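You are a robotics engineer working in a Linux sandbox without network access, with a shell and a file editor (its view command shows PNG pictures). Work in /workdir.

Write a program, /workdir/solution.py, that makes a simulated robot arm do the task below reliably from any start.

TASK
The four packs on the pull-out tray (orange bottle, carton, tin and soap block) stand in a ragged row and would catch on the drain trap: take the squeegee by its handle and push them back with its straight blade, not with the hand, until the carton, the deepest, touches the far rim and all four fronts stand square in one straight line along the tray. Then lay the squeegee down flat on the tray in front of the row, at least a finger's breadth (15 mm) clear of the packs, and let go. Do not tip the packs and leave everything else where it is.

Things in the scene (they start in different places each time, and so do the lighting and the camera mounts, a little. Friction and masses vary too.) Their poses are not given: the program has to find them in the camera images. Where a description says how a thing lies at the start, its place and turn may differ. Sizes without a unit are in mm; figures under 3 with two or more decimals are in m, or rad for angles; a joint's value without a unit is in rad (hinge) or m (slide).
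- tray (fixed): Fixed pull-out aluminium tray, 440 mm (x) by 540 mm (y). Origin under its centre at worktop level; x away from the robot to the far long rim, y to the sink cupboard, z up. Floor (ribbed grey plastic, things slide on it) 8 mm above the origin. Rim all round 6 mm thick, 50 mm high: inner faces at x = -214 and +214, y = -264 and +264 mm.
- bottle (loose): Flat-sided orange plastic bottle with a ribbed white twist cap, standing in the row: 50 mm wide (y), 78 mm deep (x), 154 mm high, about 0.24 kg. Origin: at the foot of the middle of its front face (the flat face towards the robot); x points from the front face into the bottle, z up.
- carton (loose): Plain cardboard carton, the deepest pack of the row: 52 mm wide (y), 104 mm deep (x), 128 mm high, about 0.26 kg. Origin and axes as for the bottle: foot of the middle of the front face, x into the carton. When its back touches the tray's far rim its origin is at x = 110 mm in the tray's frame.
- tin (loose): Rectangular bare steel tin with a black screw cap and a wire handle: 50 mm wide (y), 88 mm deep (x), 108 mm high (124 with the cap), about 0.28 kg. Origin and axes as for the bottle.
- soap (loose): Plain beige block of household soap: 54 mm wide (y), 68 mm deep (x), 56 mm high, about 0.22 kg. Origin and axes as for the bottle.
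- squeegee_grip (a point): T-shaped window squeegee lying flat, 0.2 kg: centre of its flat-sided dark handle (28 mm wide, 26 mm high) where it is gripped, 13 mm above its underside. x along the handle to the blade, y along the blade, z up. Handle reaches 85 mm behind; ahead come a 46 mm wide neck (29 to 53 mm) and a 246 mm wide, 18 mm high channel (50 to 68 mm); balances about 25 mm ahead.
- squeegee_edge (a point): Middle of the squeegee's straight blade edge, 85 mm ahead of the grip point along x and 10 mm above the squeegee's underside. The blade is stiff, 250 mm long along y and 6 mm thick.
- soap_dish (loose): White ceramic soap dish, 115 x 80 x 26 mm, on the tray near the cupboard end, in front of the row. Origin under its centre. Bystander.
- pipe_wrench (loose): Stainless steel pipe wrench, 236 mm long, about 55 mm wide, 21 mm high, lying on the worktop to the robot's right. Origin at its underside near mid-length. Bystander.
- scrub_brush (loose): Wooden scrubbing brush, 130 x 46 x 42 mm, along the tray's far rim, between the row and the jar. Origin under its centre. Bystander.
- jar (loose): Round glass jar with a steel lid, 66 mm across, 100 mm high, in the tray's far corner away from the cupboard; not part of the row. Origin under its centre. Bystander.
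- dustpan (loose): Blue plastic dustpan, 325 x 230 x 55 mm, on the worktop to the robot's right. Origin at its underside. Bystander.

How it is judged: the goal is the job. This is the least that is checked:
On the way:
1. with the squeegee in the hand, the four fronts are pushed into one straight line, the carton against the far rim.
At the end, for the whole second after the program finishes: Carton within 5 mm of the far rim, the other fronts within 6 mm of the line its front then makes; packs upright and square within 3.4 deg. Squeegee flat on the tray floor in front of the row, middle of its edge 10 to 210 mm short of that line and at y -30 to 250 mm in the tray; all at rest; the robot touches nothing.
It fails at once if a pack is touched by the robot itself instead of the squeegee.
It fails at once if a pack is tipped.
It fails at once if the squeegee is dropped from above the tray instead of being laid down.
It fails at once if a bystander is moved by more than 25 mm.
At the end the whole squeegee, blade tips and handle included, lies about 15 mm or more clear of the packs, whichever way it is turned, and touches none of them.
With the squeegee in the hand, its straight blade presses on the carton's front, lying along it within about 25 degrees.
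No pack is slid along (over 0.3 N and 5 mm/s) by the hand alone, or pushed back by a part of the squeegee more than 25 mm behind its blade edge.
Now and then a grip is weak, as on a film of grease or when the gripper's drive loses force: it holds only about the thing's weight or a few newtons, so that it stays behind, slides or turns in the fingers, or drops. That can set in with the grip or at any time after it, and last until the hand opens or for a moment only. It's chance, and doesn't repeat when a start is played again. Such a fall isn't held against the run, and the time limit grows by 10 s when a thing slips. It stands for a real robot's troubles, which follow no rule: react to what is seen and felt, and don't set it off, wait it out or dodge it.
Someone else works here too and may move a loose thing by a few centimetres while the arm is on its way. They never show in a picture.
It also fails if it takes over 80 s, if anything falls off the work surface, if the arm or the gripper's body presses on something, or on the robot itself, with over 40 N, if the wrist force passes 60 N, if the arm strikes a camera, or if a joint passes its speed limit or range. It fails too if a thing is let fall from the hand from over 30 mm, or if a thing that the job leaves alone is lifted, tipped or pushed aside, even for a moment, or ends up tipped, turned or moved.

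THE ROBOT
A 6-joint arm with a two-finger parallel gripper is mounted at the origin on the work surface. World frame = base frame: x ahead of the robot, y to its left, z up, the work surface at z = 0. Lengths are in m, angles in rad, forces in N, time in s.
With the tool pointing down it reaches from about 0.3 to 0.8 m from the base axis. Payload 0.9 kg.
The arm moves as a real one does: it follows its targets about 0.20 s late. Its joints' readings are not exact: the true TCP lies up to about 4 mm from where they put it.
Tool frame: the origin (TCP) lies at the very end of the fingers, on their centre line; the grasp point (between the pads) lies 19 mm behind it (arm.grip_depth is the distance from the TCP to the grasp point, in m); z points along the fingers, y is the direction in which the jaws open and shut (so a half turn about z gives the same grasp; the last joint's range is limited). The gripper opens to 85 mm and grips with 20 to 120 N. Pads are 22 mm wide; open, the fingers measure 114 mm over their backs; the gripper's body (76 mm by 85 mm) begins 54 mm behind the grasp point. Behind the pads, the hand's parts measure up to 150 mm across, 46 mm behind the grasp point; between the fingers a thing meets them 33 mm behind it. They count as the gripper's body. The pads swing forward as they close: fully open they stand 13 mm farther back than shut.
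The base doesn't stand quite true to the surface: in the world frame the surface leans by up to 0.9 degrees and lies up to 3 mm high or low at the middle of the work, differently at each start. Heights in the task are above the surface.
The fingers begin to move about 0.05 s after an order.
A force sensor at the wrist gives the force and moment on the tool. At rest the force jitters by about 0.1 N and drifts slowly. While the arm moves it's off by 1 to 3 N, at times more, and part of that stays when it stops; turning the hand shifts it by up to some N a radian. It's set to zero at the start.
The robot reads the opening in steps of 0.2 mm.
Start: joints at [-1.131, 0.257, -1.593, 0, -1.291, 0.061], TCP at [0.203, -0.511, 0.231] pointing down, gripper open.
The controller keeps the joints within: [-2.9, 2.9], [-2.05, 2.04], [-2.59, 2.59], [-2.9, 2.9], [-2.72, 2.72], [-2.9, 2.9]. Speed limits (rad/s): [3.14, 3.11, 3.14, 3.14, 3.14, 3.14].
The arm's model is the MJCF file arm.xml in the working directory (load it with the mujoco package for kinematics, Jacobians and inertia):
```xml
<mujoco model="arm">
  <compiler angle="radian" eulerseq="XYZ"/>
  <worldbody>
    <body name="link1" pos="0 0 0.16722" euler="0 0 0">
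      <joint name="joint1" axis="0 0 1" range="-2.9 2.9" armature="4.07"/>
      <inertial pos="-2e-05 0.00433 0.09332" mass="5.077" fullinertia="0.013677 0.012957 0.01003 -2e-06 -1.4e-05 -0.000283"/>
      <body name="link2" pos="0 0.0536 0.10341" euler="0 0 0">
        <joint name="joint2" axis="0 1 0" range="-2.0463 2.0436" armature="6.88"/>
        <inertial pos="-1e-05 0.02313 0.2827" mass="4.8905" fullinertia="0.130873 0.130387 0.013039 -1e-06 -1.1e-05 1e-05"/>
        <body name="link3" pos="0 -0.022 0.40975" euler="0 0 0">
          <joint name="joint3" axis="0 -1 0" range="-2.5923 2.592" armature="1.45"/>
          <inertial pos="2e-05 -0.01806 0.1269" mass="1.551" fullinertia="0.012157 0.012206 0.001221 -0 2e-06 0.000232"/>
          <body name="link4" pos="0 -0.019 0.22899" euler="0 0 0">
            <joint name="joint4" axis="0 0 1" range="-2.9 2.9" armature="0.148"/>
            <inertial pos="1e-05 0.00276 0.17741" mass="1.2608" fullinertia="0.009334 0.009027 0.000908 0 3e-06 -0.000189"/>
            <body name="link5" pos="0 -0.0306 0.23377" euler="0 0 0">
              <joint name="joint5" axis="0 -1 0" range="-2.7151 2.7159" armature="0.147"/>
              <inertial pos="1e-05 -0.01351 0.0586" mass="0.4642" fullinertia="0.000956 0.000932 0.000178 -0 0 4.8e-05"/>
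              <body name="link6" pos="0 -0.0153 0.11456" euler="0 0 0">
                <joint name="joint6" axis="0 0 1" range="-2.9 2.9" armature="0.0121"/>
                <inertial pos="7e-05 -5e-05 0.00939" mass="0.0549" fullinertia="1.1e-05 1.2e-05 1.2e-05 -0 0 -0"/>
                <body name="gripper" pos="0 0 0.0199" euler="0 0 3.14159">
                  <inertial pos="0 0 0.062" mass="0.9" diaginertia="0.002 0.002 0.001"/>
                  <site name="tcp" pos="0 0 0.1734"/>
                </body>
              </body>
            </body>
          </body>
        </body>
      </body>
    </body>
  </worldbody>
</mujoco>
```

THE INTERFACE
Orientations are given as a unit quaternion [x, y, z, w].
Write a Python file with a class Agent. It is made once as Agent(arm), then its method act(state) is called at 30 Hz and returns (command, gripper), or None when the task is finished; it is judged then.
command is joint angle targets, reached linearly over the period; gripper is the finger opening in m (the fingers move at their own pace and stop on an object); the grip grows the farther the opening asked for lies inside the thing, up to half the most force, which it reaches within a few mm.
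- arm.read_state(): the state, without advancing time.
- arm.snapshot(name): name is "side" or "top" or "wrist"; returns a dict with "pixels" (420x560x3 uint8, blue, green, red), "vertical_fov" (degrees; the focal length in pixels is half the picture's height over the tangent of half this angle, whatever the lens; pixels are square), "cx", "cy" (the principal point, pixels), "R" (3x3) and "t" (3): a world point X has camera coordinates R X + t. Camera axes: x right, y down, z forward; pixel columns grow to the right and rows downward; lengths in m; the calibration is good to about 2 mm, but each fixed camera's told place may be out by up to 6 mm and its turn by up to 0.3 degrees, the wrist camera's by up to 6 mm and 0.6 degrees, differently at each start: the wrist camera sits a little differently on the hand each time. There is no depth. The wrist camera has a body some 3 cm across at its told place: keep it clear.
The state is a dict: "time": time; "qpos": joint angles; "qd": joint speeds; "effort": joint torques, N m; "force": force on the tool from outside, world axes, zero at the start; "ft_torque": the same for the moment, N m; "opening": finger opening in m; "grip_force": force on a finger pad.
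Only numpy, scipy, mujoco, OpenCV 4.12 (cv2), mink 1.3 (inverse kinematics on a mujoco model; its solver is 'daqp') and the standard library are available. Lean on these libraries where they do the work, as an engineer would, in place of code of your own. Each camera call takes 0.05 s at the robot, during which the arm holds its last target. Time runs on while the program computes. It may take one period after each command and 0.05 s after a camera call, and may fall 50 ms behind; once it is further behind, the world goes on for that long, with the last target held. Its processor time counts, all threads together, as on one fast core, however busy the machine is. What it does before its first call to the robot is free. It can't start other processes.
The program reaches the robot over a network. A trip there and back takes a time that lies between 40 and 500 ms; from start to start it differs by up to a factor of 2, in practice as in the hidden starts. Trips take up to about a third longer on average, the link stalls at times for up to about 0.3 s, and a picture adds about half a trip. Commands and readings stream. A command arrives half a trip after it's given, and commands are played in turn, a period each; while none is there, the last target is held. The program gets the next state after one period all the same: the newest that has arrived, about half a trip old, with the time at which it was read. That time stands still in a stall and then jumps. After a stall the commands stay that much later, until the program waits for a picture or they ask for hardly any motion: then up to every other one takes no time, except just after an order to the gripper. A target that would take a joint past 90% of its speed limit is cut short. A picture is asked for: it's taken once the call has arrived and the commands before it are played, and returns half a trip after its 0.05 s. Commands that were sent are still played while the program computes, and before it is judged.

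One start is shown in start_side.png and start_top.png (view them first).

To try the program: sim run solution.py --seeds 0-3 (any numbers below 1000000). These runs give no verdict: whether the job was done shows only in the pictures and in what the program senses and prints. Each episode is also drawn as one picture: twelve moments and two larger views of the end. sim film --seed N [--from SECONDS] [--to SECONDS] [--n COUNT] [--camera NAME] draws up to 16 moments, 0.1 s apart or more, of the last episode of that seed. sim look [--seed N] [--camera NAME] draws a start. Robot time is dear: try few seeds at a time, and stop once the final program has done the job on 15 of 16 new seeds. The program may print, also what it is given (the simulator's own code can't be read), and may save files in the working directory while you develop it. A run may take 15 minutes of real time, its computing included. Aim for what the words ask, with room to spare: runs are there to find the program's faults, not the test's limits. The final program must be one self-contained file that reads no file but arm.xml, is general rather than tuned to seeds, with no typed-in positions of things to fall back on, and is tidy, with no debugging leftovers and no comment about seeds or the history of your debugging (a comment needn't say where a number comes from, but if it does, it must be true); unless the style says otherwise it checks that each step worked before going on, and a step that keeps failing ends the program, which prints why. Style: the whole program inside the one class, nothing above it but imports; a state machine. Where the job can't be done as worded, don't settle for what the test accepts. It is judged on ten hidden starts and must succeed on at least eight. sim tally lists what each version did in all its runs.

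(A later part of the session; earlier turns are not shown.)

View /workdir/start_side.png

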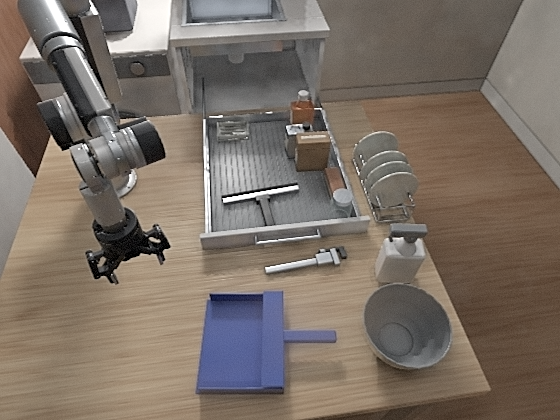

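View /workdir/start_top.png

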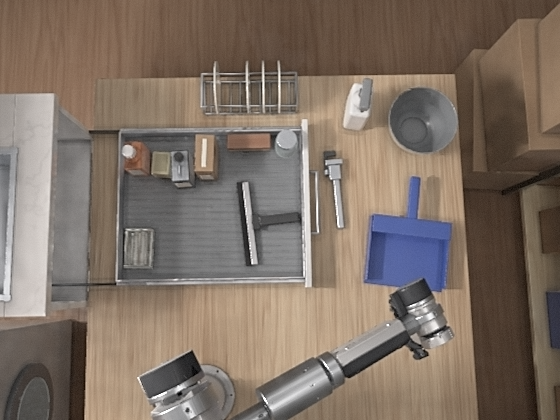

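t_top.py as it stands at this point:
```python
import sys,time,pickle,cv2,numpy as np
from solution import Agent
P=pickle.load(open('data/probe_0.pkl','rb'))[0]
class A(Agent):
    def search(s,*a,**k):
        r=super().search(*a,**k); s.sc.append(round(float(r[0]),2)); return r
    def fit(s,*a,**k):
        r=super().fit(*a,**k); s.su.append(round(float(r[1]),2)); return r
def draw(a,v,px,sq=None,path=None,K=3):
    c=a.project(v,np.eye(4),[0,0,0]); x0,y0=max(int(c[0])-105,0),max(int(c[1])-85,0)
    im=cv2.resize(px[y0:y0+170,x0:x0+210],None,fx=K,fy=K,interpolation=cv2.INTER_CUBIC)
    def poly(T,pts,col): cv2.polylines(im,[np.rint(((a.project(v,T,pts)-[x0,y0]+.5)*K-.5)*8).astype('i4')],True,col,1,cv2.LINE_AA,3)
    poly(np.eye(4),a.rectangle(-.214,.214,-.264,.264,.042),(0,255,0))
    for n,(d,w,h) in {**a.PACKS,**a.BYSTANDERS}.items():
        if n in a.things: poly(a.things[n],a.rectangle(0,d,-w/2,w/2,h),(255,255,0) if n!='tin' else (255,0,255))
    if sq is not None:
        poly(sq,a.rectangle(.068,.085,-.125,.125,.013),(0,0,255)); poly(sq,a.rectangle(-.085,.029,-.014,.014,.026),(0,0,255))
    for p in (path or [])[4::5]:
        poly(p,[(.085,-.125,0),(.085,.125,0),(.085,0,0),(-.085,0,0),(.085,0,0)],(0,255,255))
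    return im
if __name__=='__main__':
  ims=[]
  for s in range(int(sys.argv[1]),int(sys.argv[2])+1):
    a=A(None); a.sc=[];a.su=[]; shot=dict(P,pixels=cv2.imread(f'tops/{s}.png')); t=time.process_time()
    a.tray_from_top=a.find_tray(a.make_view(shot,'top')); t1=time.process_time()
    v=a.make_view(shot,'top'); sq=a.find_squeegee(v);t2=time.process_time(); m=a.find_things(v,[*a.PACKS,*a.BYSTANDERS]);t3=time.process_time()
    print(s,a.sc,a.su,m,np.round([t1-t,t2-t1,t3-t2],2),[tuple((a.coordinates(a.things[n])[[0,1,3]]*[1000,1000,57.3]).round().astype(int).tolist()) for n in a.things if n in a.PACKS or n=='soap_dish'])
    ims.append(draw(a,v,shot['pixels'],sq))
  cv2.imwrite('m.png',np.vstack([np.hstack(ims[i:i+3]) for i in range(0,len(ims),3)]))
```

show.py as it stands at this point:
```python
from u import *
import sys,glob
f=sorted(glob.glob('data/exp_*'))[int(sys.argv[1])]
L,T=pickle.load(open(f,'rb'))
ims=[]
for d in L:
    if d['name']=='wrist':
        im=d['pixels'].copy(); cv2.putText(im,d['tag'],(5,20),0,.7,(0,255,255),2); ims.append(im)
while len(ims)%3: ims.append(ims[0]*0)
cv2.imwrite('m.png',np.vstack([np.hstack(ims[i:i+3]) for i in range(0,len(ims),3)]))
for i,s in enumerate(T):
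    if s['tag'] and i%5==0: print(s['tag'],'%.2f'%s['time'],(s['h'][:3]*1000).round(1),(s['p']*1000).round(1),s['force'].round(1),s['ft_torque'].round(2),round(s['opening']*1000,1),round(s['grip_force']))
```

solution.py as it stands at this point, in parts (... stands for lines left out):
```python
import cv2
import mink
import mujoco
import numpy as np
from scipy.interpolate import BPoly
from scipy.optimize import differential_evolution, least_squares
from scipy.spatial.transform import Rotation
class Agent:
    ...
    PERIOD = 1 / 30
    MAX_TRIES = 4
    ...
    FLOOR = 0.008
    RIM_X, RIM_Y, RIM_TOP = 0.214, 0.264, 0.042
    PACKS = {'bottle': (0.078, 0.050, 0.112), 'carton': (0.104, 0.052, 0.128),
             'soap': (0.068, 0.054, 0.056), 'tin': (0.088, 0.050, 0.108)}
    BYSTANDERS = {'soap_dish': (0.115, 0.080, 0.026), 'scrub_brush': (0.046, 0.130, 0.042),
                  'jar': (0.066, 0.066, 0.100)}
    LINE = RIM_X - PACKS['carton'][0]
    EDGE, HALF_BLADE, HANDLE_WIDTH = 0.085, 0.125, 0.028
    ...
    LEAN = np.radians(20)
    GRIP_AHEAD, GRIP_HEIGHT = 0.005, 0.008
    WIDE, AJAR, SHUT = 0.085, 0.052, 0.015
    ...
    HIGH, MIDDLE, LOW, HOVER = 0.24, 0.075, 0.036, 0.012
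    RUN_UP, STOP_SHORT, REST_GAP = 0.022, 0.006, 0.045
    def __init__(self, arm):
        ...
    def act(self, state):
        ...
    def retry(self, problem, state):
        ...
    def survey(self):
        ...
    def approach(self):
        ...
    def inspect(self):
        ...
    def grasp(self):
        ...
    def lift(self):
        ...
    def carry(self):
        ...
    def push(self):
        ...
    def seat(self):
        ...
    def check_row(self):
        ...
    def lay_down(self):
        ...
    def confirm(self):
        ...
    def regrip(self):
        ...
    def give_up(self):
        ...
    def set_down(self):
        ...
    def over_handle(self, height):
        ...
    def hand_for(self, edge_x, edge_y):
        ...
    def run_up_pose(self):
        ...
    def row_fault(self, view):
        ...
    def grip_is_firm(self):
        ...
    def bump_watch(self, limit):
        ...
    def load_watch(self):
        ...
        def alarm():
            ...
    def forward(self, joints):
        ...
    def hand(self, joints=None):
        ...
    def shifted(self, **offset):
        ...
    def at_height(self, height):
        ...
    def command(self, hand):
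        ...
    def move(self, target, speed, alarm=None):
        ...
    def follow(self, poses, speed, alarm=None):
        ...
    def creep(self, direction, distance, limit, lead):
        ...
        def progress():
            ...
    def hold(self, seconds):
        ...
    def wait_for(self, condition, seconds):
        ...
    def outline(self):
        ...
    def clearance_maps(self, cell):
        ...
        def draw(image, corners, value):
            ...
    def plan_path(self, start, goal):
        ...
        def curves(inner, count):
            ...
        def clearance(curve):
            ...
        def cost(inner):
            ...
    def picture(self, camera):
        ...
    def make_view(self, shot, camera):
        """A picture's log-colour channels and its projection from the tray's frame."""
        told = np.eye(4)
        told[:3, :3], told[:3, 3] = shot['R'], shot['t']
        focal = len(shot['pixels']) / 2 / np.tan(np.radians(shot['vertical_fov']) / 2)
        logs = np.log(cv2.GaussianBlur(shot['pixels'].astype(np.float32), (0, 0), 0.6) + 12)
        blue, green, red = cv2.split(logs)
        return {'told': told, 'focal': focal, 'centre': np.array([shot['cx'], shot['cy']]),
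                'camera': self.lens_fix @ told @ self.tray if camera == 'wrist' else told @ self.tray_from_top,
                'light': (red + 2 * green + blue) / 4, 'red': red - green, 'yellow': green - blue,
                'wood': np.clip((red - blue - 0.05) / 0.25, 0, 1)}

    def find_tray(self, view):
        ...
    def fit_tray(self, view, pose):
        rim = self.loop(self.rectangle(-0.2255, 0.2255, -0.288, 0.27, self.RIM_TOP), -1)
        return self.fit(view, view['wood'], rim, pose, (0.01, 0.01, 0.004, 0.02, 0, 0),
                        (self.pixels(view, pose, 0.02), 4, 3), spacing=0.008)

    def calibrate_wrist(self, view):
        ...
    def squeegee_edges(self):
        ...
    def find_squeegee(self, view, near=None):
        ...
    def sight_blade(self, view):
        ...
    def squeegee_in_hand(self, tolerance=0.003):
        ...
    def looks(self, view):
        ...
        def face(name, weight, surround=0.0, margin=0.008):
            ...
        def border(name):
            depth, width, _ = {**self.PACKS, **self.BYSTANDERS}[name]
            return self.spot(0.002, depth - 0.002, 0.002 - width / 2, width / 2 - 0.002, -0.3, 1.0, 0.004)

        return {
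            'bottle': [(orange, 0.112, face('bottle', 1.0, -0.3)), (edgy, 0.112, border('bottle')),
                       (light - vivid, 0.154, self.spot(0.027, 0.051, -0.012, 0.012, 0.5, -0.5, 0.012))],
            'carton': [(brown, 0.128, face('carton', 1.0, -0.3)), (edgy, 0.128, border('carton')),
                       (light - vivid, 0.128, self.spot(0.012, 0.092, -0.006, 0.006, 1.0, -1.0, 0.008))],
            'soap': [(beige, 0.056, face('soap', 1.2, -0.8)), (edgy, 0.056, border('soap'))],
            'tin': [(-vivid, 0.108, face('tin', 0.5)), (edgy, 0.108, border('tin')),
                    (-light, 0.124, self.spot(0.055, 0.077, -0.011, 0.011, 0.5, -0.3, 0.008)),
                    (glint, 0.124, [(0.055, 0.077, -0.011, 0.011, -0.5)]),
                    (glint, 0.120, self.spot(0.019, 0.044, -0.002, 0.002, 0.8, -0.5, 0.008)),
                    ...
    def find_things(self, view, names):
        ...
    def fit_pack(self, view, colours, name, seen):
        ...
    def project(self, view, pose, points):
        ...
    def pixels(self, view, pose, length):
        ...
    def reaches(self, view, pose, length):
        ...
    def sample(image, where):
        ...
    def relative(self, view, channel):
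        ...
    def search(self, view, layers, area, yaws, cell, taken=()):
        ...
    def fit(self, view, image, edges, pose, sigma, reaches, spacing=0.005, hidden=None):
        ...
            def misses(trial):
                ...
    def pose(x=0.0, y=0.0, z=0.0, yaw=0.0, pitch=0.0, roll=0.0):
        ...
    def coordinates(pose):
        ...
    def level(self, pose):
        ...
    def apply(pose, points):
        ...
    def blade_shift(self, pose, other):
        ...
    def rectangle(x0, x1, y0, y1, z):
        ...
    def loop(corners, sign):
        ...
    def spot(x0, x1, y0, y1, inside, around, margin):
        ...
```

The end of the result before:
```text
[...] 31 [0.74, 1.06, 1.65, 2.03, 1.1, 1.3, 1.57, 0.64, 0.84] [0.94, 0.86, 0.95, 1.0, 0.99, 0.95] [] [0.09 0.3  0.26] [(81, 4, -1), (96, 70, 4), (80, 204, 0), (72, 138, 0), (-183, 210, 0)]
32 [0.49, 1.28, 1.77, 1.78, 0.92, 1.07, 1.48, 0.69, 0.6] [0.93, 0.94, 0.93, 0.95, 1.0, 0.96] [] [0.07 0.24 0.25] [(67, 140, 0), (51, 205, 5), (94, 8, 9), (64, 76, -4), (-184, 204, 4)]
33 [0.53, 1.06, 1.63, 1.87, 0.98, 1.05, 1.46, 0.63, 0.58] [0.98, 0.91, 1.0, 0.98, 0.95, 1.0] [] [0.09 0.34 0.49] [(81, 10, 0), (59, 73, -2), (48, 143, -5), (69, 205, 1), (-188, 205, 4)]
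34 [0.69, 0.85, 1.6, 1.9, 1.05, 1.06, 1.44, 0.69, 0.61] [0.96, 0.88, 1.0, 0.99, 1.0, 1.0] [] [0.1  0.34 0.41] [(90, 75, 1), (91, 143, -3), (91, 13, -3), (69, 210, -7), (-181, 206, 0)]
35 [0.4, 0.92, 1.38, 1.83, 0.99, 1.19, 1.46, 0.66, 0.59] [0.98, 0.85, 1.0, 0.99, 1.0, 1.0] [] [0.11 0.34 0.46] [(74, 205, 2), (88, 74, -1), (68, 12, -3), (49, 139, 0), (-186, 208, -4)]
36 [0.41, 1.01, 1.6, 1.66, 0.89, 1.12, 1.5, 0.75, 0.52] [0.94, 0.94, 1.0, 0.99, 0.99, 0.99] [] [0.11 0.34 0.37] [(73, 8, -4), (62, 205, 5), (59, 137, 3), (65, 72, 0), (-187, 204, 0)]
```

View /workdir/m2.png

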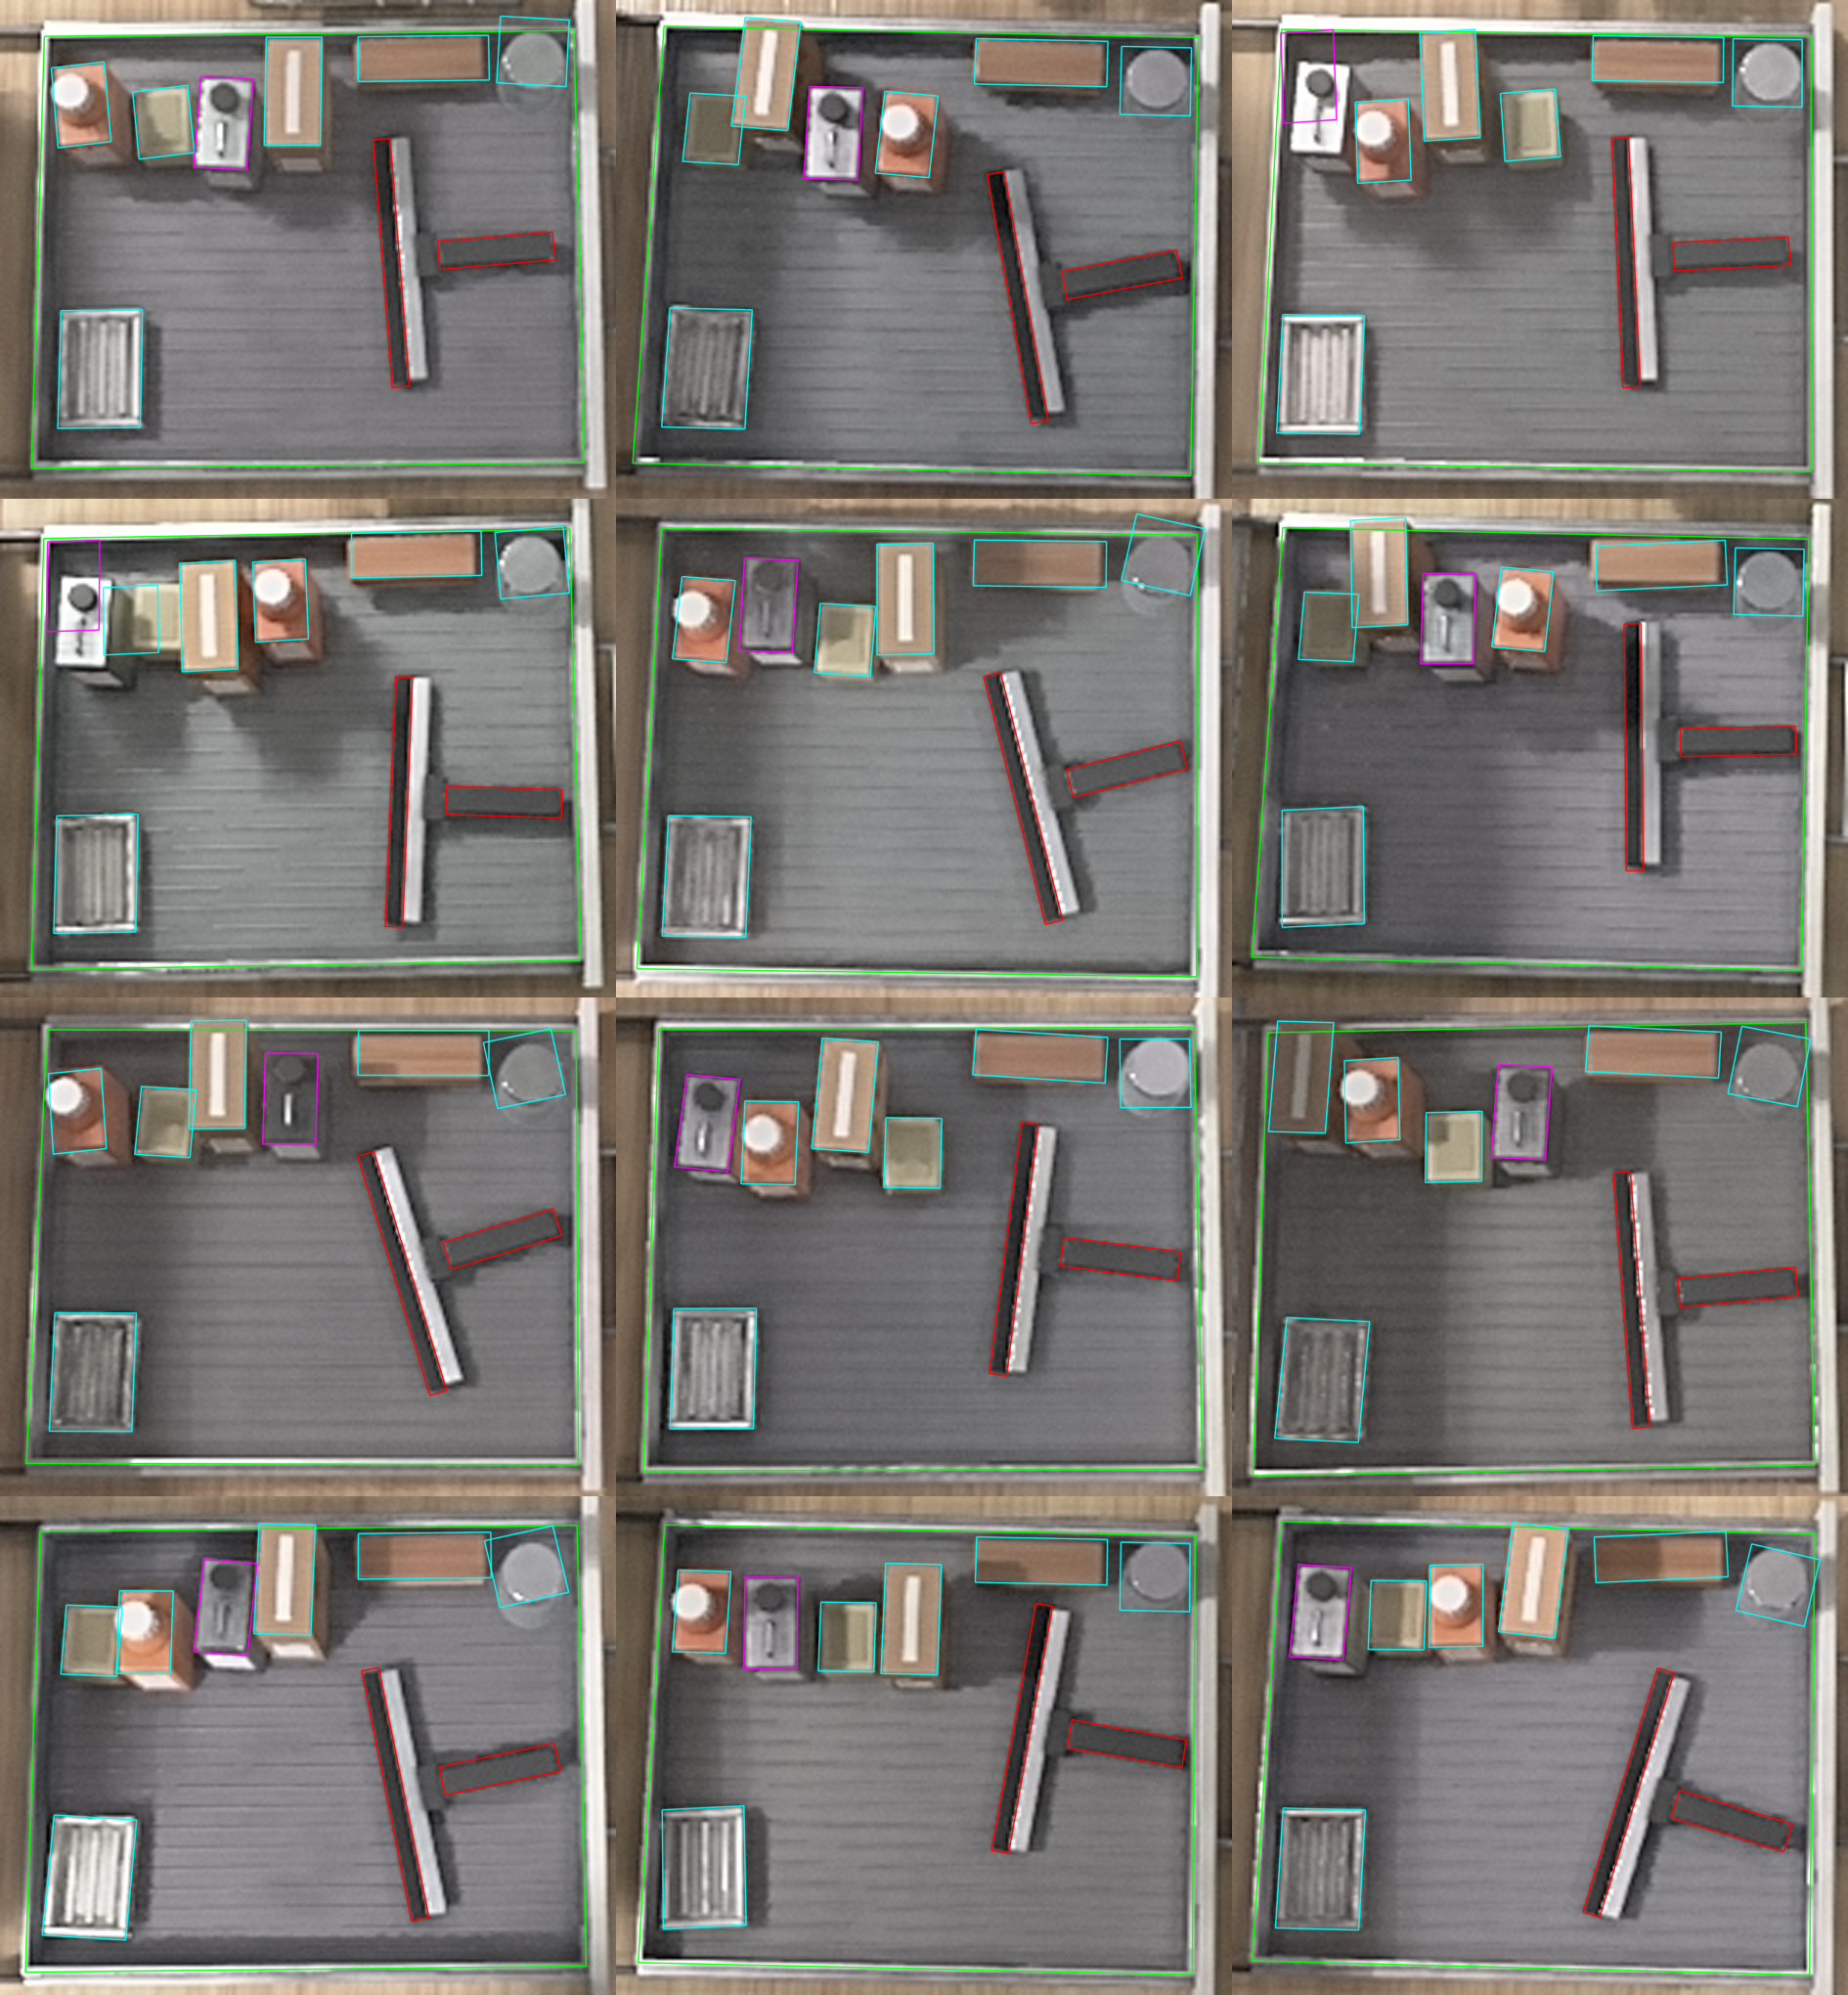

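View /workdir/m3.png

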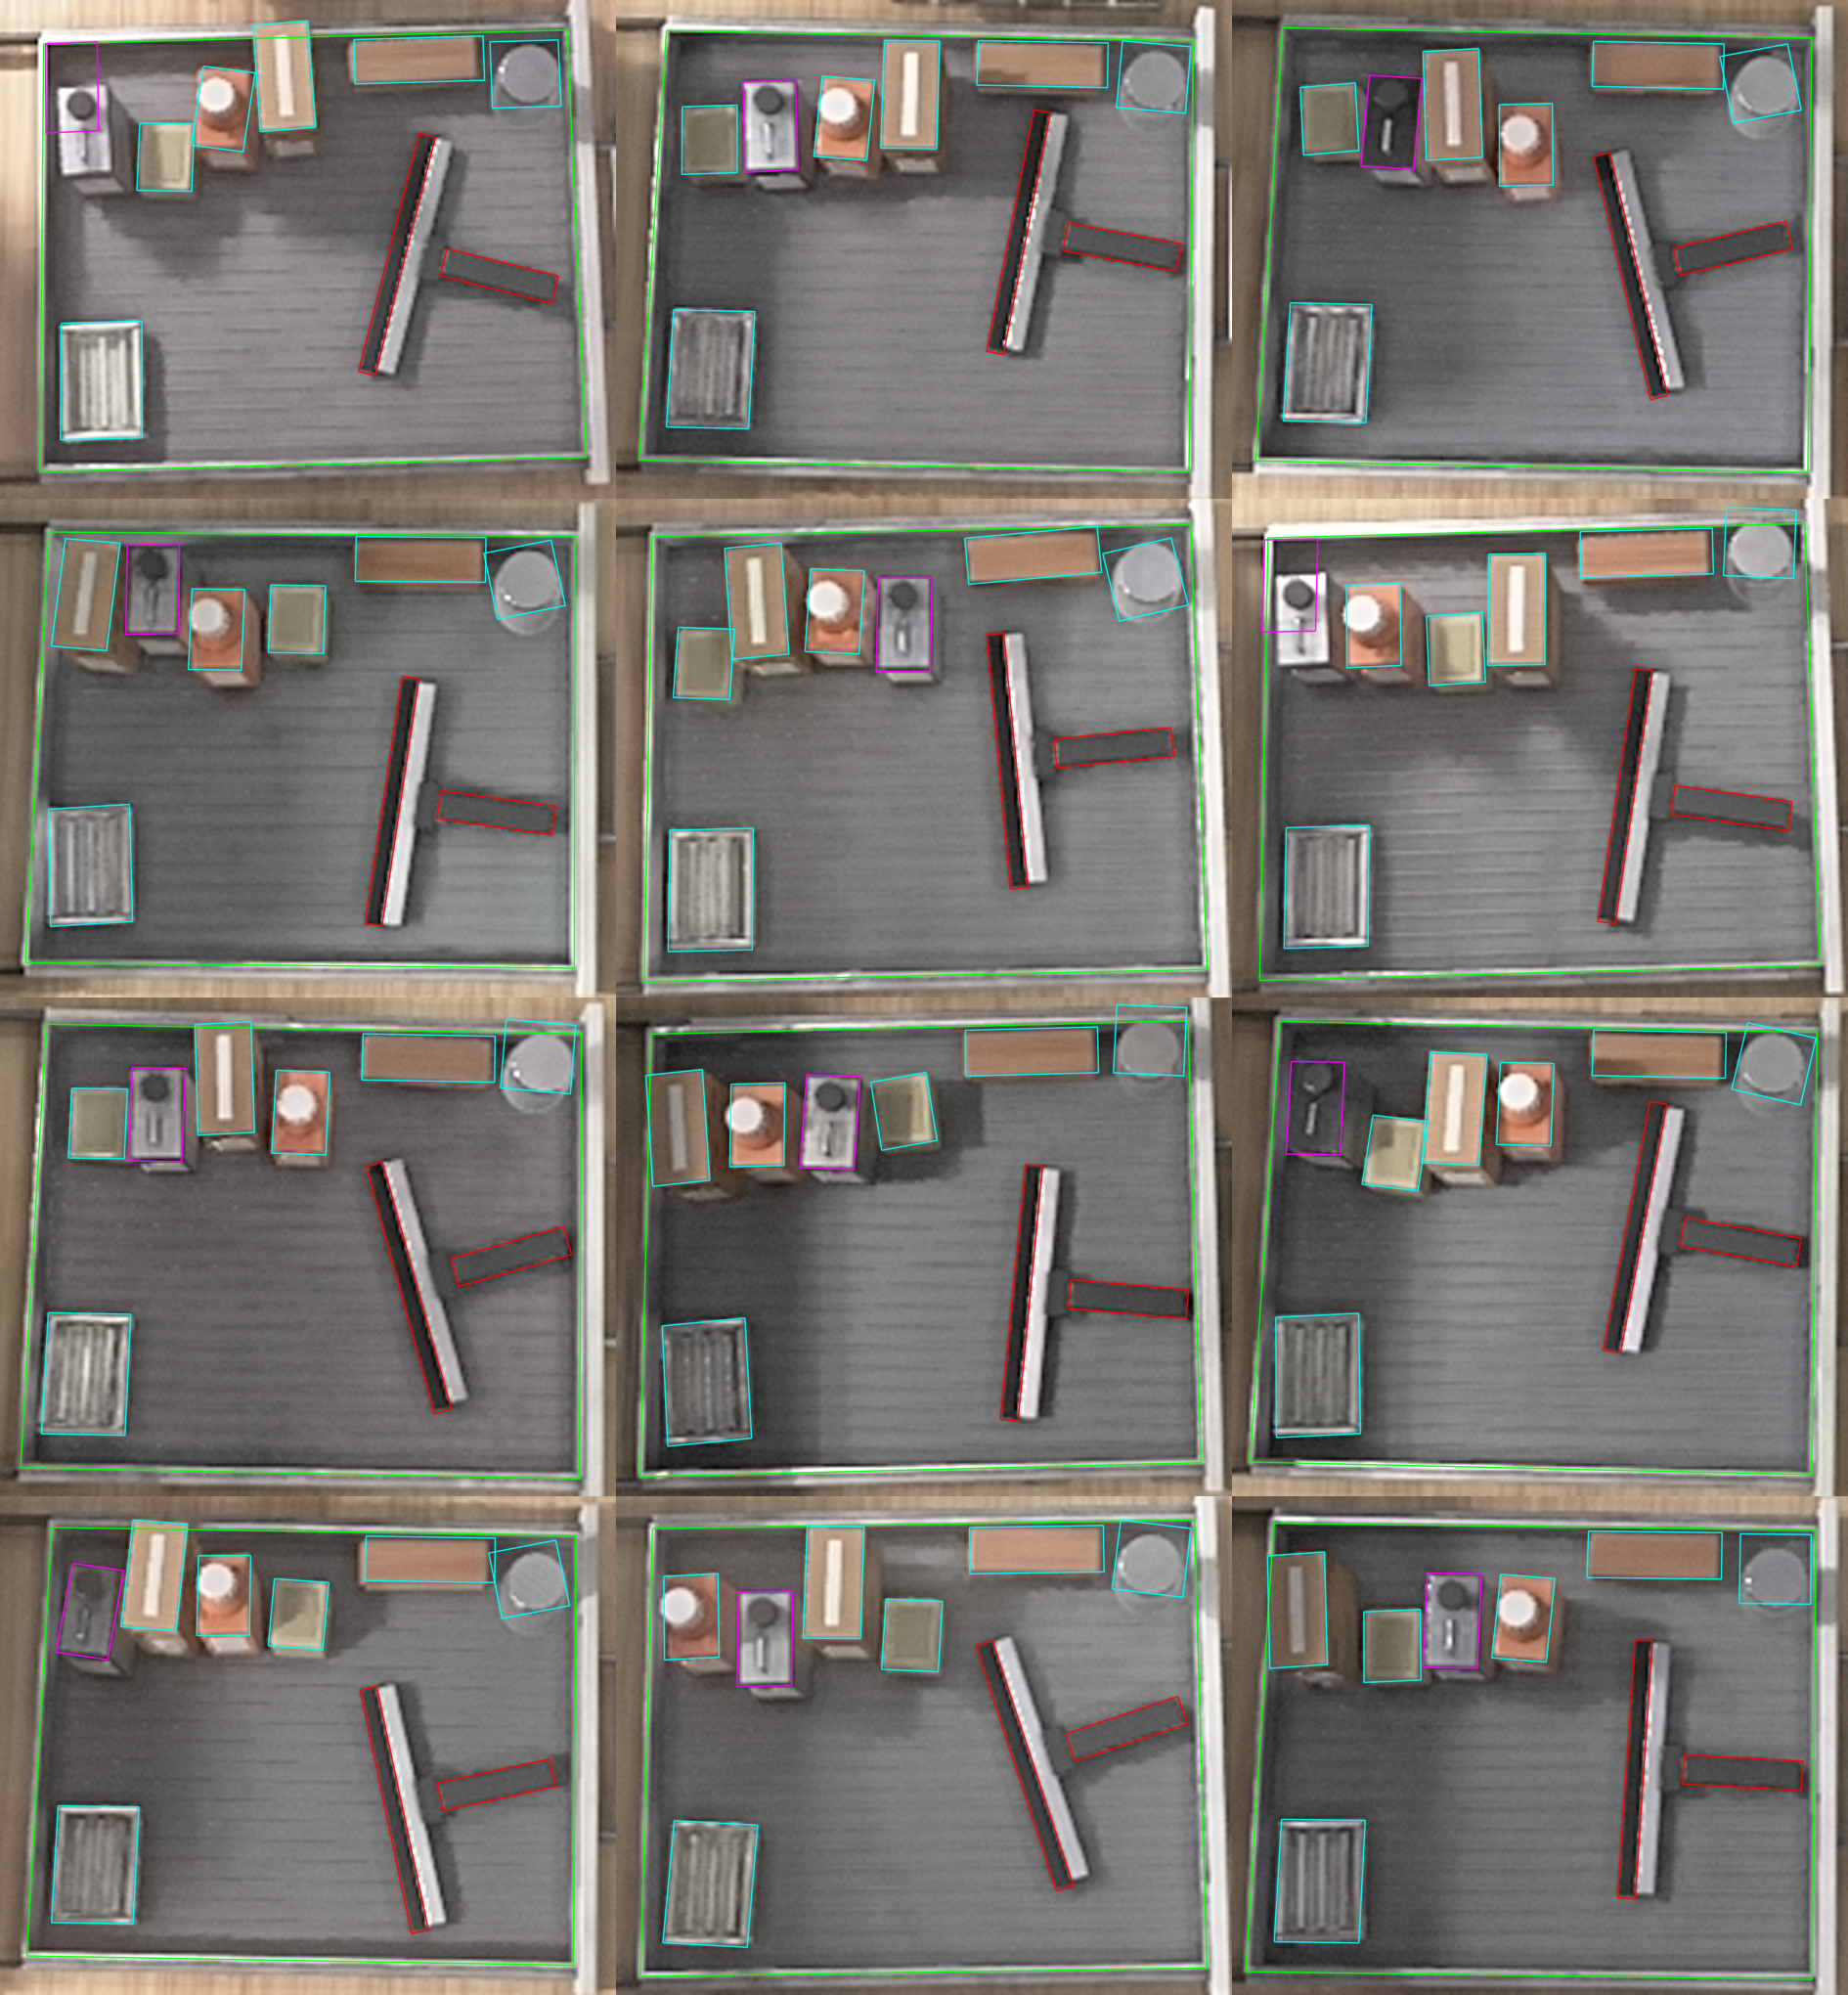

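```bash
cd /workdir; python3 - <<'E'
s=open('solution.py').read()
s=s.replace("""            'tin': [(-vivid, 0.108, face('tin', 0.5)), (edgy, 0.108, border('tin')),
""","""            'tin': [(-vivid, 0.108, face('tin', 0.5)), (edgy, 0.108, border('tin')),
                    (edgy, 0.108, [(0.008, 0.046, y, y + 0.008, -0.4) for y in (-0.019, 0.011)]),
                    (edgy, 0.124, self.spot(0.056, 0.076, -0.010, 0.010, -0.8, 0.8, 0.006)),
""")
s=s.replace("""                    (glint, 0.124, [(0.055, 0.077, -0.011, 0.011, -0.5)]),
""","")
s=s.replace("""        return self.fit(view, view['wood'], rim, pose, (0.01, 0.01, 0.004, 0.02, 0, 0),
                        (self.pixels(view, pose, 0.02), 4, 3), spacing=0.008)
""","""        sigma = (0.01, 0.01, 0.004, 0.02, 0, 0)
        pose, support = self.fit(view, view['wood'], rim, pose, sigma, self.reaches(view, pose, 0.02), 0.008)
        inside = self.loop(self.rectangle(-self.RIM_X, self.RIM_X, -0.27, self.RIM_Y, self.RIM_TOP), -1)
        panel = [((-0.22, -0.288, self.RIM_TOP), (0.22, -0.288, self.RIM_TOP), 0)]
        pose, _ = self.fit(view, view['light'], inside + panel, pose, sigma, self.reaches(view, pose, 0.006), 0.008)
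        return pose, support
""")
s=s.replace("'wood': np.clip((red - blue - 0.05) / 0.25, 0, 1)}","'wood': np.clip((red - blue + 0.05) / 0.35, 0, 1)}")
open('solution.py','w').write(s)
s=open('t_top.py').read()
s=s.replace("if __name__","""def ribs(a,v):
    x,y=np.meshgrid(np.arange(-.19,.0,.001),np.arange(-.03,.15,.003),indexing='ij'); r=[]
    ang=np.arange(-2,2.01,.05)
    for t in ang:
        im=a.sample(v['light'],a.project(v,a.pose(yaw=np.radians(t)),np.dstack([x,y,0*x]))).mean(1)
        r.append(np.var(im-cv2.GaussianBlur(im[:,None],(0,0),4)[:,0]))
    return ang[np.argmax(r)].round(2)
if __name__""").replace("print(s,a.sc,a.su,m,np.round([t1-t,t2-t1,t3-t2],2),","print(s,'ribs',ribs(a,v),a.sc,a.su[:2],m,")
open('t_top.py','w').write(s)
E
cat > t_wrist.py <<'E'
from t_top import *
import glob
np.set_printoptions(precision=1,suppress=True,linewidth=200)
L,T=pickle.load(open(sorted(glob.glob('data/exp_*'))[0],'rb'))
G={(d['name'],d['tag']):d for d in L}
a=A(None);a.sc=[];a.su=[]; U=np.array([1e3,1e3,1e3,57.3,57.3,57.3]); C=lambda p:None if p is None else a.coordinates(p)*U
def V(n,t):
    a.sensed=G[n,t]['state']; return a.make_view(G[n,t],n)
a.tray=a.tray_from_top=a.find_tray(V('top','start')); print('tray',C(a.tray),'ribs',ribs(a,V('top','start')))
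print('sq top',C(a.find_squeegee(V('top','start'))))
for t in ('start','sq','survey'):
    a.tray=a.tray_from_top; a.lens_fix=np.eye(4); a.su=[]
    v=a.calibrate_wrist(V('wrist',t)); print(t,a.su,C(a.lens_fix),C(a.tray))
print('ribs',ribs(a,V('wrist','survey')))
sq=a.find_squeegee(V('wrist','sq')); print(C(sq),C(a.tray@sq),a.sc[-1],a.su[-1])
for t in ('pre','floor'):
    sq=a.find_squeegee(V('wrist',t),near=sq); print(t,C(sq),C(a.tray@sq),a.sc[-1],a.su[-1])
a.seated_grip=np.linalg.inv(a.hand(G['wrist','gripped']['state']['qpos']))@sq; print(C(a.seated_grip))
for t in ('gripped','lifted','prepush','short','seated','back'):
    a.picture=lambda n:V(n,t); p=a.squeegee_in_hand(1); print(t,C(p),a.su[-1],a.blade_shift(p,a.seated_grip)*1e3)
a.held=a.seated_grip
for t in ('prepush','short','seated','back'):
    v=V('top',t); print(t,a.sight_blade(v),a.su[-1],C(a.hand(a.sensed['qpos'])@a.held),C(a.held),a.row_fault(v),[C(a.things[n])[[0,1,3]] for n in a.PACKS])
E
export OMP_NUM_THREADS=1 OPENBLAS_NUM_THREADS=1; python3 t_top.py 1 36; python3 t_wrist.py
```

```text
1 ribs 0.05 [0.48, 1.06, 1.69, 1.85, 1.11, 1.36, 1.69, 0.7, 0.85] [0.98, 0.99] [] [(85, 143, -1), (84, 209, 3), (54, 10, -1), (64, 78, 4), (-180, 210, 4)]
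2 ribs 0.0 [0.5, 1.11, 1.54, 1.94, 0.89, 1.39, 1.51, 0.56, 0.81] [0.98, 0.89] [] [(65, 206, -1), (58, 5, 2), (75, 72, 1), (66, 142, 2), (-192, 203, 4)]
3 ribs 0.0 [0.46, 1.11, 1.39, 1.97, 1.0, 1.45, 1.35, 0.65, 0.72] [0.99, 0.94] [] [(81, 144, -3), (69, 10, 1), (65, 77, 4), (79, 207, 2), (-192, 215, -4)]
4 ribs -0.2 [0.46, 1.24, 1.39, 2.0, 0.98, 1.31, 1.53, 0.63, 0.7] [0.99, 0.94] [] [(56, 206, 2), (92, 77, 3), (94, 141, 6), (86, 9, 4), (-187, 208, 0)]
5 ribs -0.25 [0.44, 0.96, 1.57, 1.9, 0.8, 1.29, 1.58, 0.64, 0.53] [0.99, 0.98] [] [(67, 7, 3), (91, 144, 5), (77, 210, -7), (77, 74, 0), (-180, 212, -4)]
6 ribs 0.85 [0.42, 0.91, 1.66, 2.03, 1.0, 1.23, 1.76, 0.52, 0.48] [0.99, 0.98] [] [(79, 9, -4), (50, 80, 5), (89, 210, -5), (86, 143, -3), (-191, 212, 0)]
7 ribs -0.15 [0.51, 1.12, 1.56, 1.86, 0.87, 1.39, 1.65, 0.71, 0.7] [0.99, 0.95] [] [(47, 14, -2), (80, 213, 0), (63, 77, -4), (71, 145, 3), (-185, 210, 0)]
8 ribs -0.05 [0.47, 1.21, 1.49, 1.86, 0.85, 1.42, 1.49, 0.76, 0.76] [0.99, 0.85] [] [(67, 7, -2), (59, 73, -3), (86, 142, -3), (78, 212, 0), (-185, 210, 0)]
9 ribs 0.25 [0.39, 0.93, 1.63, 1.85, 1.06, 1.5, 1.63, 0.58, 0.61] [0.98, 0.98] [] [(63, 211, -1), (73, 75, 3), (95, 145, 5), (91, 15, -1), (-179, 208, 0)]
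10 ribs 0.15 [0.44, 0.93, 1.56, 1.84, 0.98, 1.02, 1.38, 0.62, 0.65] [0.98, 0.92] [] [(78, 10, 4), (87, 74, 4), (87, 144, 4), (55, 214, 0), (-189, 210, 0)]
11 ribs -0.15 [0.42, 1.08, 1.57, 1.7, 1.05, 1.31, 1.56, 0.55, 0.89] [0.99, 0.9] [] [(90, 75, -1), (87, 211, 2), (66, 9, -1), (94, 147, -6), (-191, 208, 0)]
12 ribs 0.1 [0.45, 1.03, 1.61, 1.78, 0.85, 1.32, 1.84, 0.63, 0.89] [0.98, 0.96] [] [(57, 206, -4), (63, 12, 5), (68, 77, 3), (61, 145, -5), (-184, 208, 4)]
13 ribs -0.45 [0.42, 0.93, 1.54, 1.88, 1.09, 1.13, 1.69, 0.61, 0.55] [0.98, 0.99] [] [(85, 209, 6), (77, 9, -1), (87, 141, 6), (61, 80, -4), (-179, 208, 0)]
14 ribs -0.2 [0.43, 0.95, 1.65, 1.92, 0.82, 1.21, 1.4, 0.62, 0.65] [0.98, 0.97] [] [(54, 11, -4), (93, 144, -3), (74, 209, -2), (50, 79, 0), (-182, 214, -4)]
15 ribs 0.1 [0.38, 0.95, 1.53, 1.86, 1.03, 1.25, 1.66, 0.57, 0.77] [0.98, 1.0] [] [(48, 145, 4), (86, 80, 4), (83, 10, 5), (75, 213, -3), (-189, 214, 0)]
16 ribs 0.1 [0.48, 1.14, 1.51, 1.84, 0.8, 0.98, 1.56, 0.65, 0.68] [0.98, 0.97] [] [(90, 15, 2), (59, 81, 2), (87, 177, 3), (105, 219, -1), (-183, 212, 0)]
17 ribs -0.35 [0.4, 1.0, 1.57, 1.9, 0.94, 1.17, 1.49, 0.65, 0.53] [0.98, 0.99] [] [(70, 206, -3), (77, 11, 2), (69, 80, -2), (80, 146, -2), (-187, 210, 0)]
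18 ribs 0.35 [0.46, 1.05, 1.54, 1.78, 1.04, 1.28, 1.44, 0.46, 0.67] [0.98, 0.97] [] [(78, 12, -4), (92, 141, 5), (74, 211, -1), (62, 80, 2), (-186, 206, 4)]
19 ribs 0.1 [0.42, 0.95, 1.44, 1.88, 0.95, 1.25, 1.38, 0.6, 0.49] [0.98, 0.88] [] [(74, 209, 7), (93, 77, 1), (81, 144, -3), (82, 11, 0), (-187, 210, 0)]
20 ribs -0.35 [0.43, 1.03, 1.61, 2.03, 1.11, 1.45, 1.76, 0.71, 0.77] [0.97, 0.99] [] [(48, 142, -1), (78, 73, -4), (53, 13, -1), (63, 206, -5), (-179, 208, 0)]
tray [433.1  35.2   3.3  -0.    0.    0. ] ribs -0.05
sq top [   5.  -163.4    0.2  100.5    0.     0. ]
start [0.49, 0.6, 0.8] [0. 0. 0. 0. 0. 0.] [433.1  35.2   3.3  -0.    0.    0. ]
sq [0.38, 0.0, 0.1] [0. 0. 0. 0. 0. 0.] [433.1  35.2   3.3  -0.    0.    0. ]
survey [0.6, 0.91, 0.68] [ -5.8   1.2 -11.9  -3.9   1.1  -0. ] [433.4  40.    3.6  -5.1   0.    0. ]
ribs -2.0
[  14.9 -159.   -14.9  101.6    0.     0. ] [ 434.1 -119.7  -11.4   96.5    0.     0. ] 1.12 0.93
pre [  17.4 -158.   -15.1  101.4    0.     0. ] [ 436.6 -118.9  -11.6   96.3    0.     0. ] 1.25 0.81
floor [ -20.  -165.7  -12.6  101.3    0.     0. ] [ 398.7 -123.3   -9.    96.2    0.     0. ] 0.83 0.69
[ -5.1  38.6 -16.4  -5.1  20.   -1.8]
gripped [ -5.   41.2 -17.2  -4.5  20.   -1.6] 0.7 3.867422750840181
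lifted [ -5.1  39.8 -17.1  -4.5  20.   -1.6] 0.66 2.5085436055141654
prepush [ -5.2  39.4 -16.5  -4.5  20.   -1.6] 0.69 2.2063969038960427
short [ -5.1  40.  -15.   -4.5  20.   -1.6] 0.65 3.220204546287671
Traceback (most recent call last):
  File "/workdir/t_top.py", line 33, in <module>
    v=a.make_view(shot,'top'); sq=a.find_squeegee(v);t2=time.process_time(); m=a.find_things(v,[*a.PACKS,*a.BYSTANDERS]);t3=time.process_time()
  File "/workdir/solution.py", line 500, in make_view
    'camera': self.lens_fix @ told @ self.tray if camera == 'wrist' else told @ self.tray_from_top,
                                                                         ~~~~~^~~~~~~~~~~~~~~~~~~~
ValueError: matmul: Input operand 1 does not have enough dimensions (has 0, gufunc core with signature (n?,k),(k,m?)->(n?,m?) requires 1)
Traceback (most recent call last):
  File "/workdir/t_wrist.py", line 20, in <module>
    a.picture=lambda n:V(n,t); p=a.squeegee_in_hand(1); print(t,C(p),a.su[-1],a.blade_shift(p,a.seated_grip)*1e3)
                                                                              ~~~~~~~~~~~~~^^^^^^^^^^^^^^^^^
  File "/workdir/solution.py", line 792, in blade_shift
    return np.linalg.norm(self.apply(pose, tips) - self.apply(other, tips), axis=1).max()
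                          ~~~~~~~~~~^^^^^^^^^^^^
  File "/workdir/solution.py", line 787, in apply
    return np.asarray(points) @ pose[:3, :3].T + pose[:3, 3]
                                ~~~~^^^^^^^^
TypeError: 'NoneType' object is not subscriptable
```

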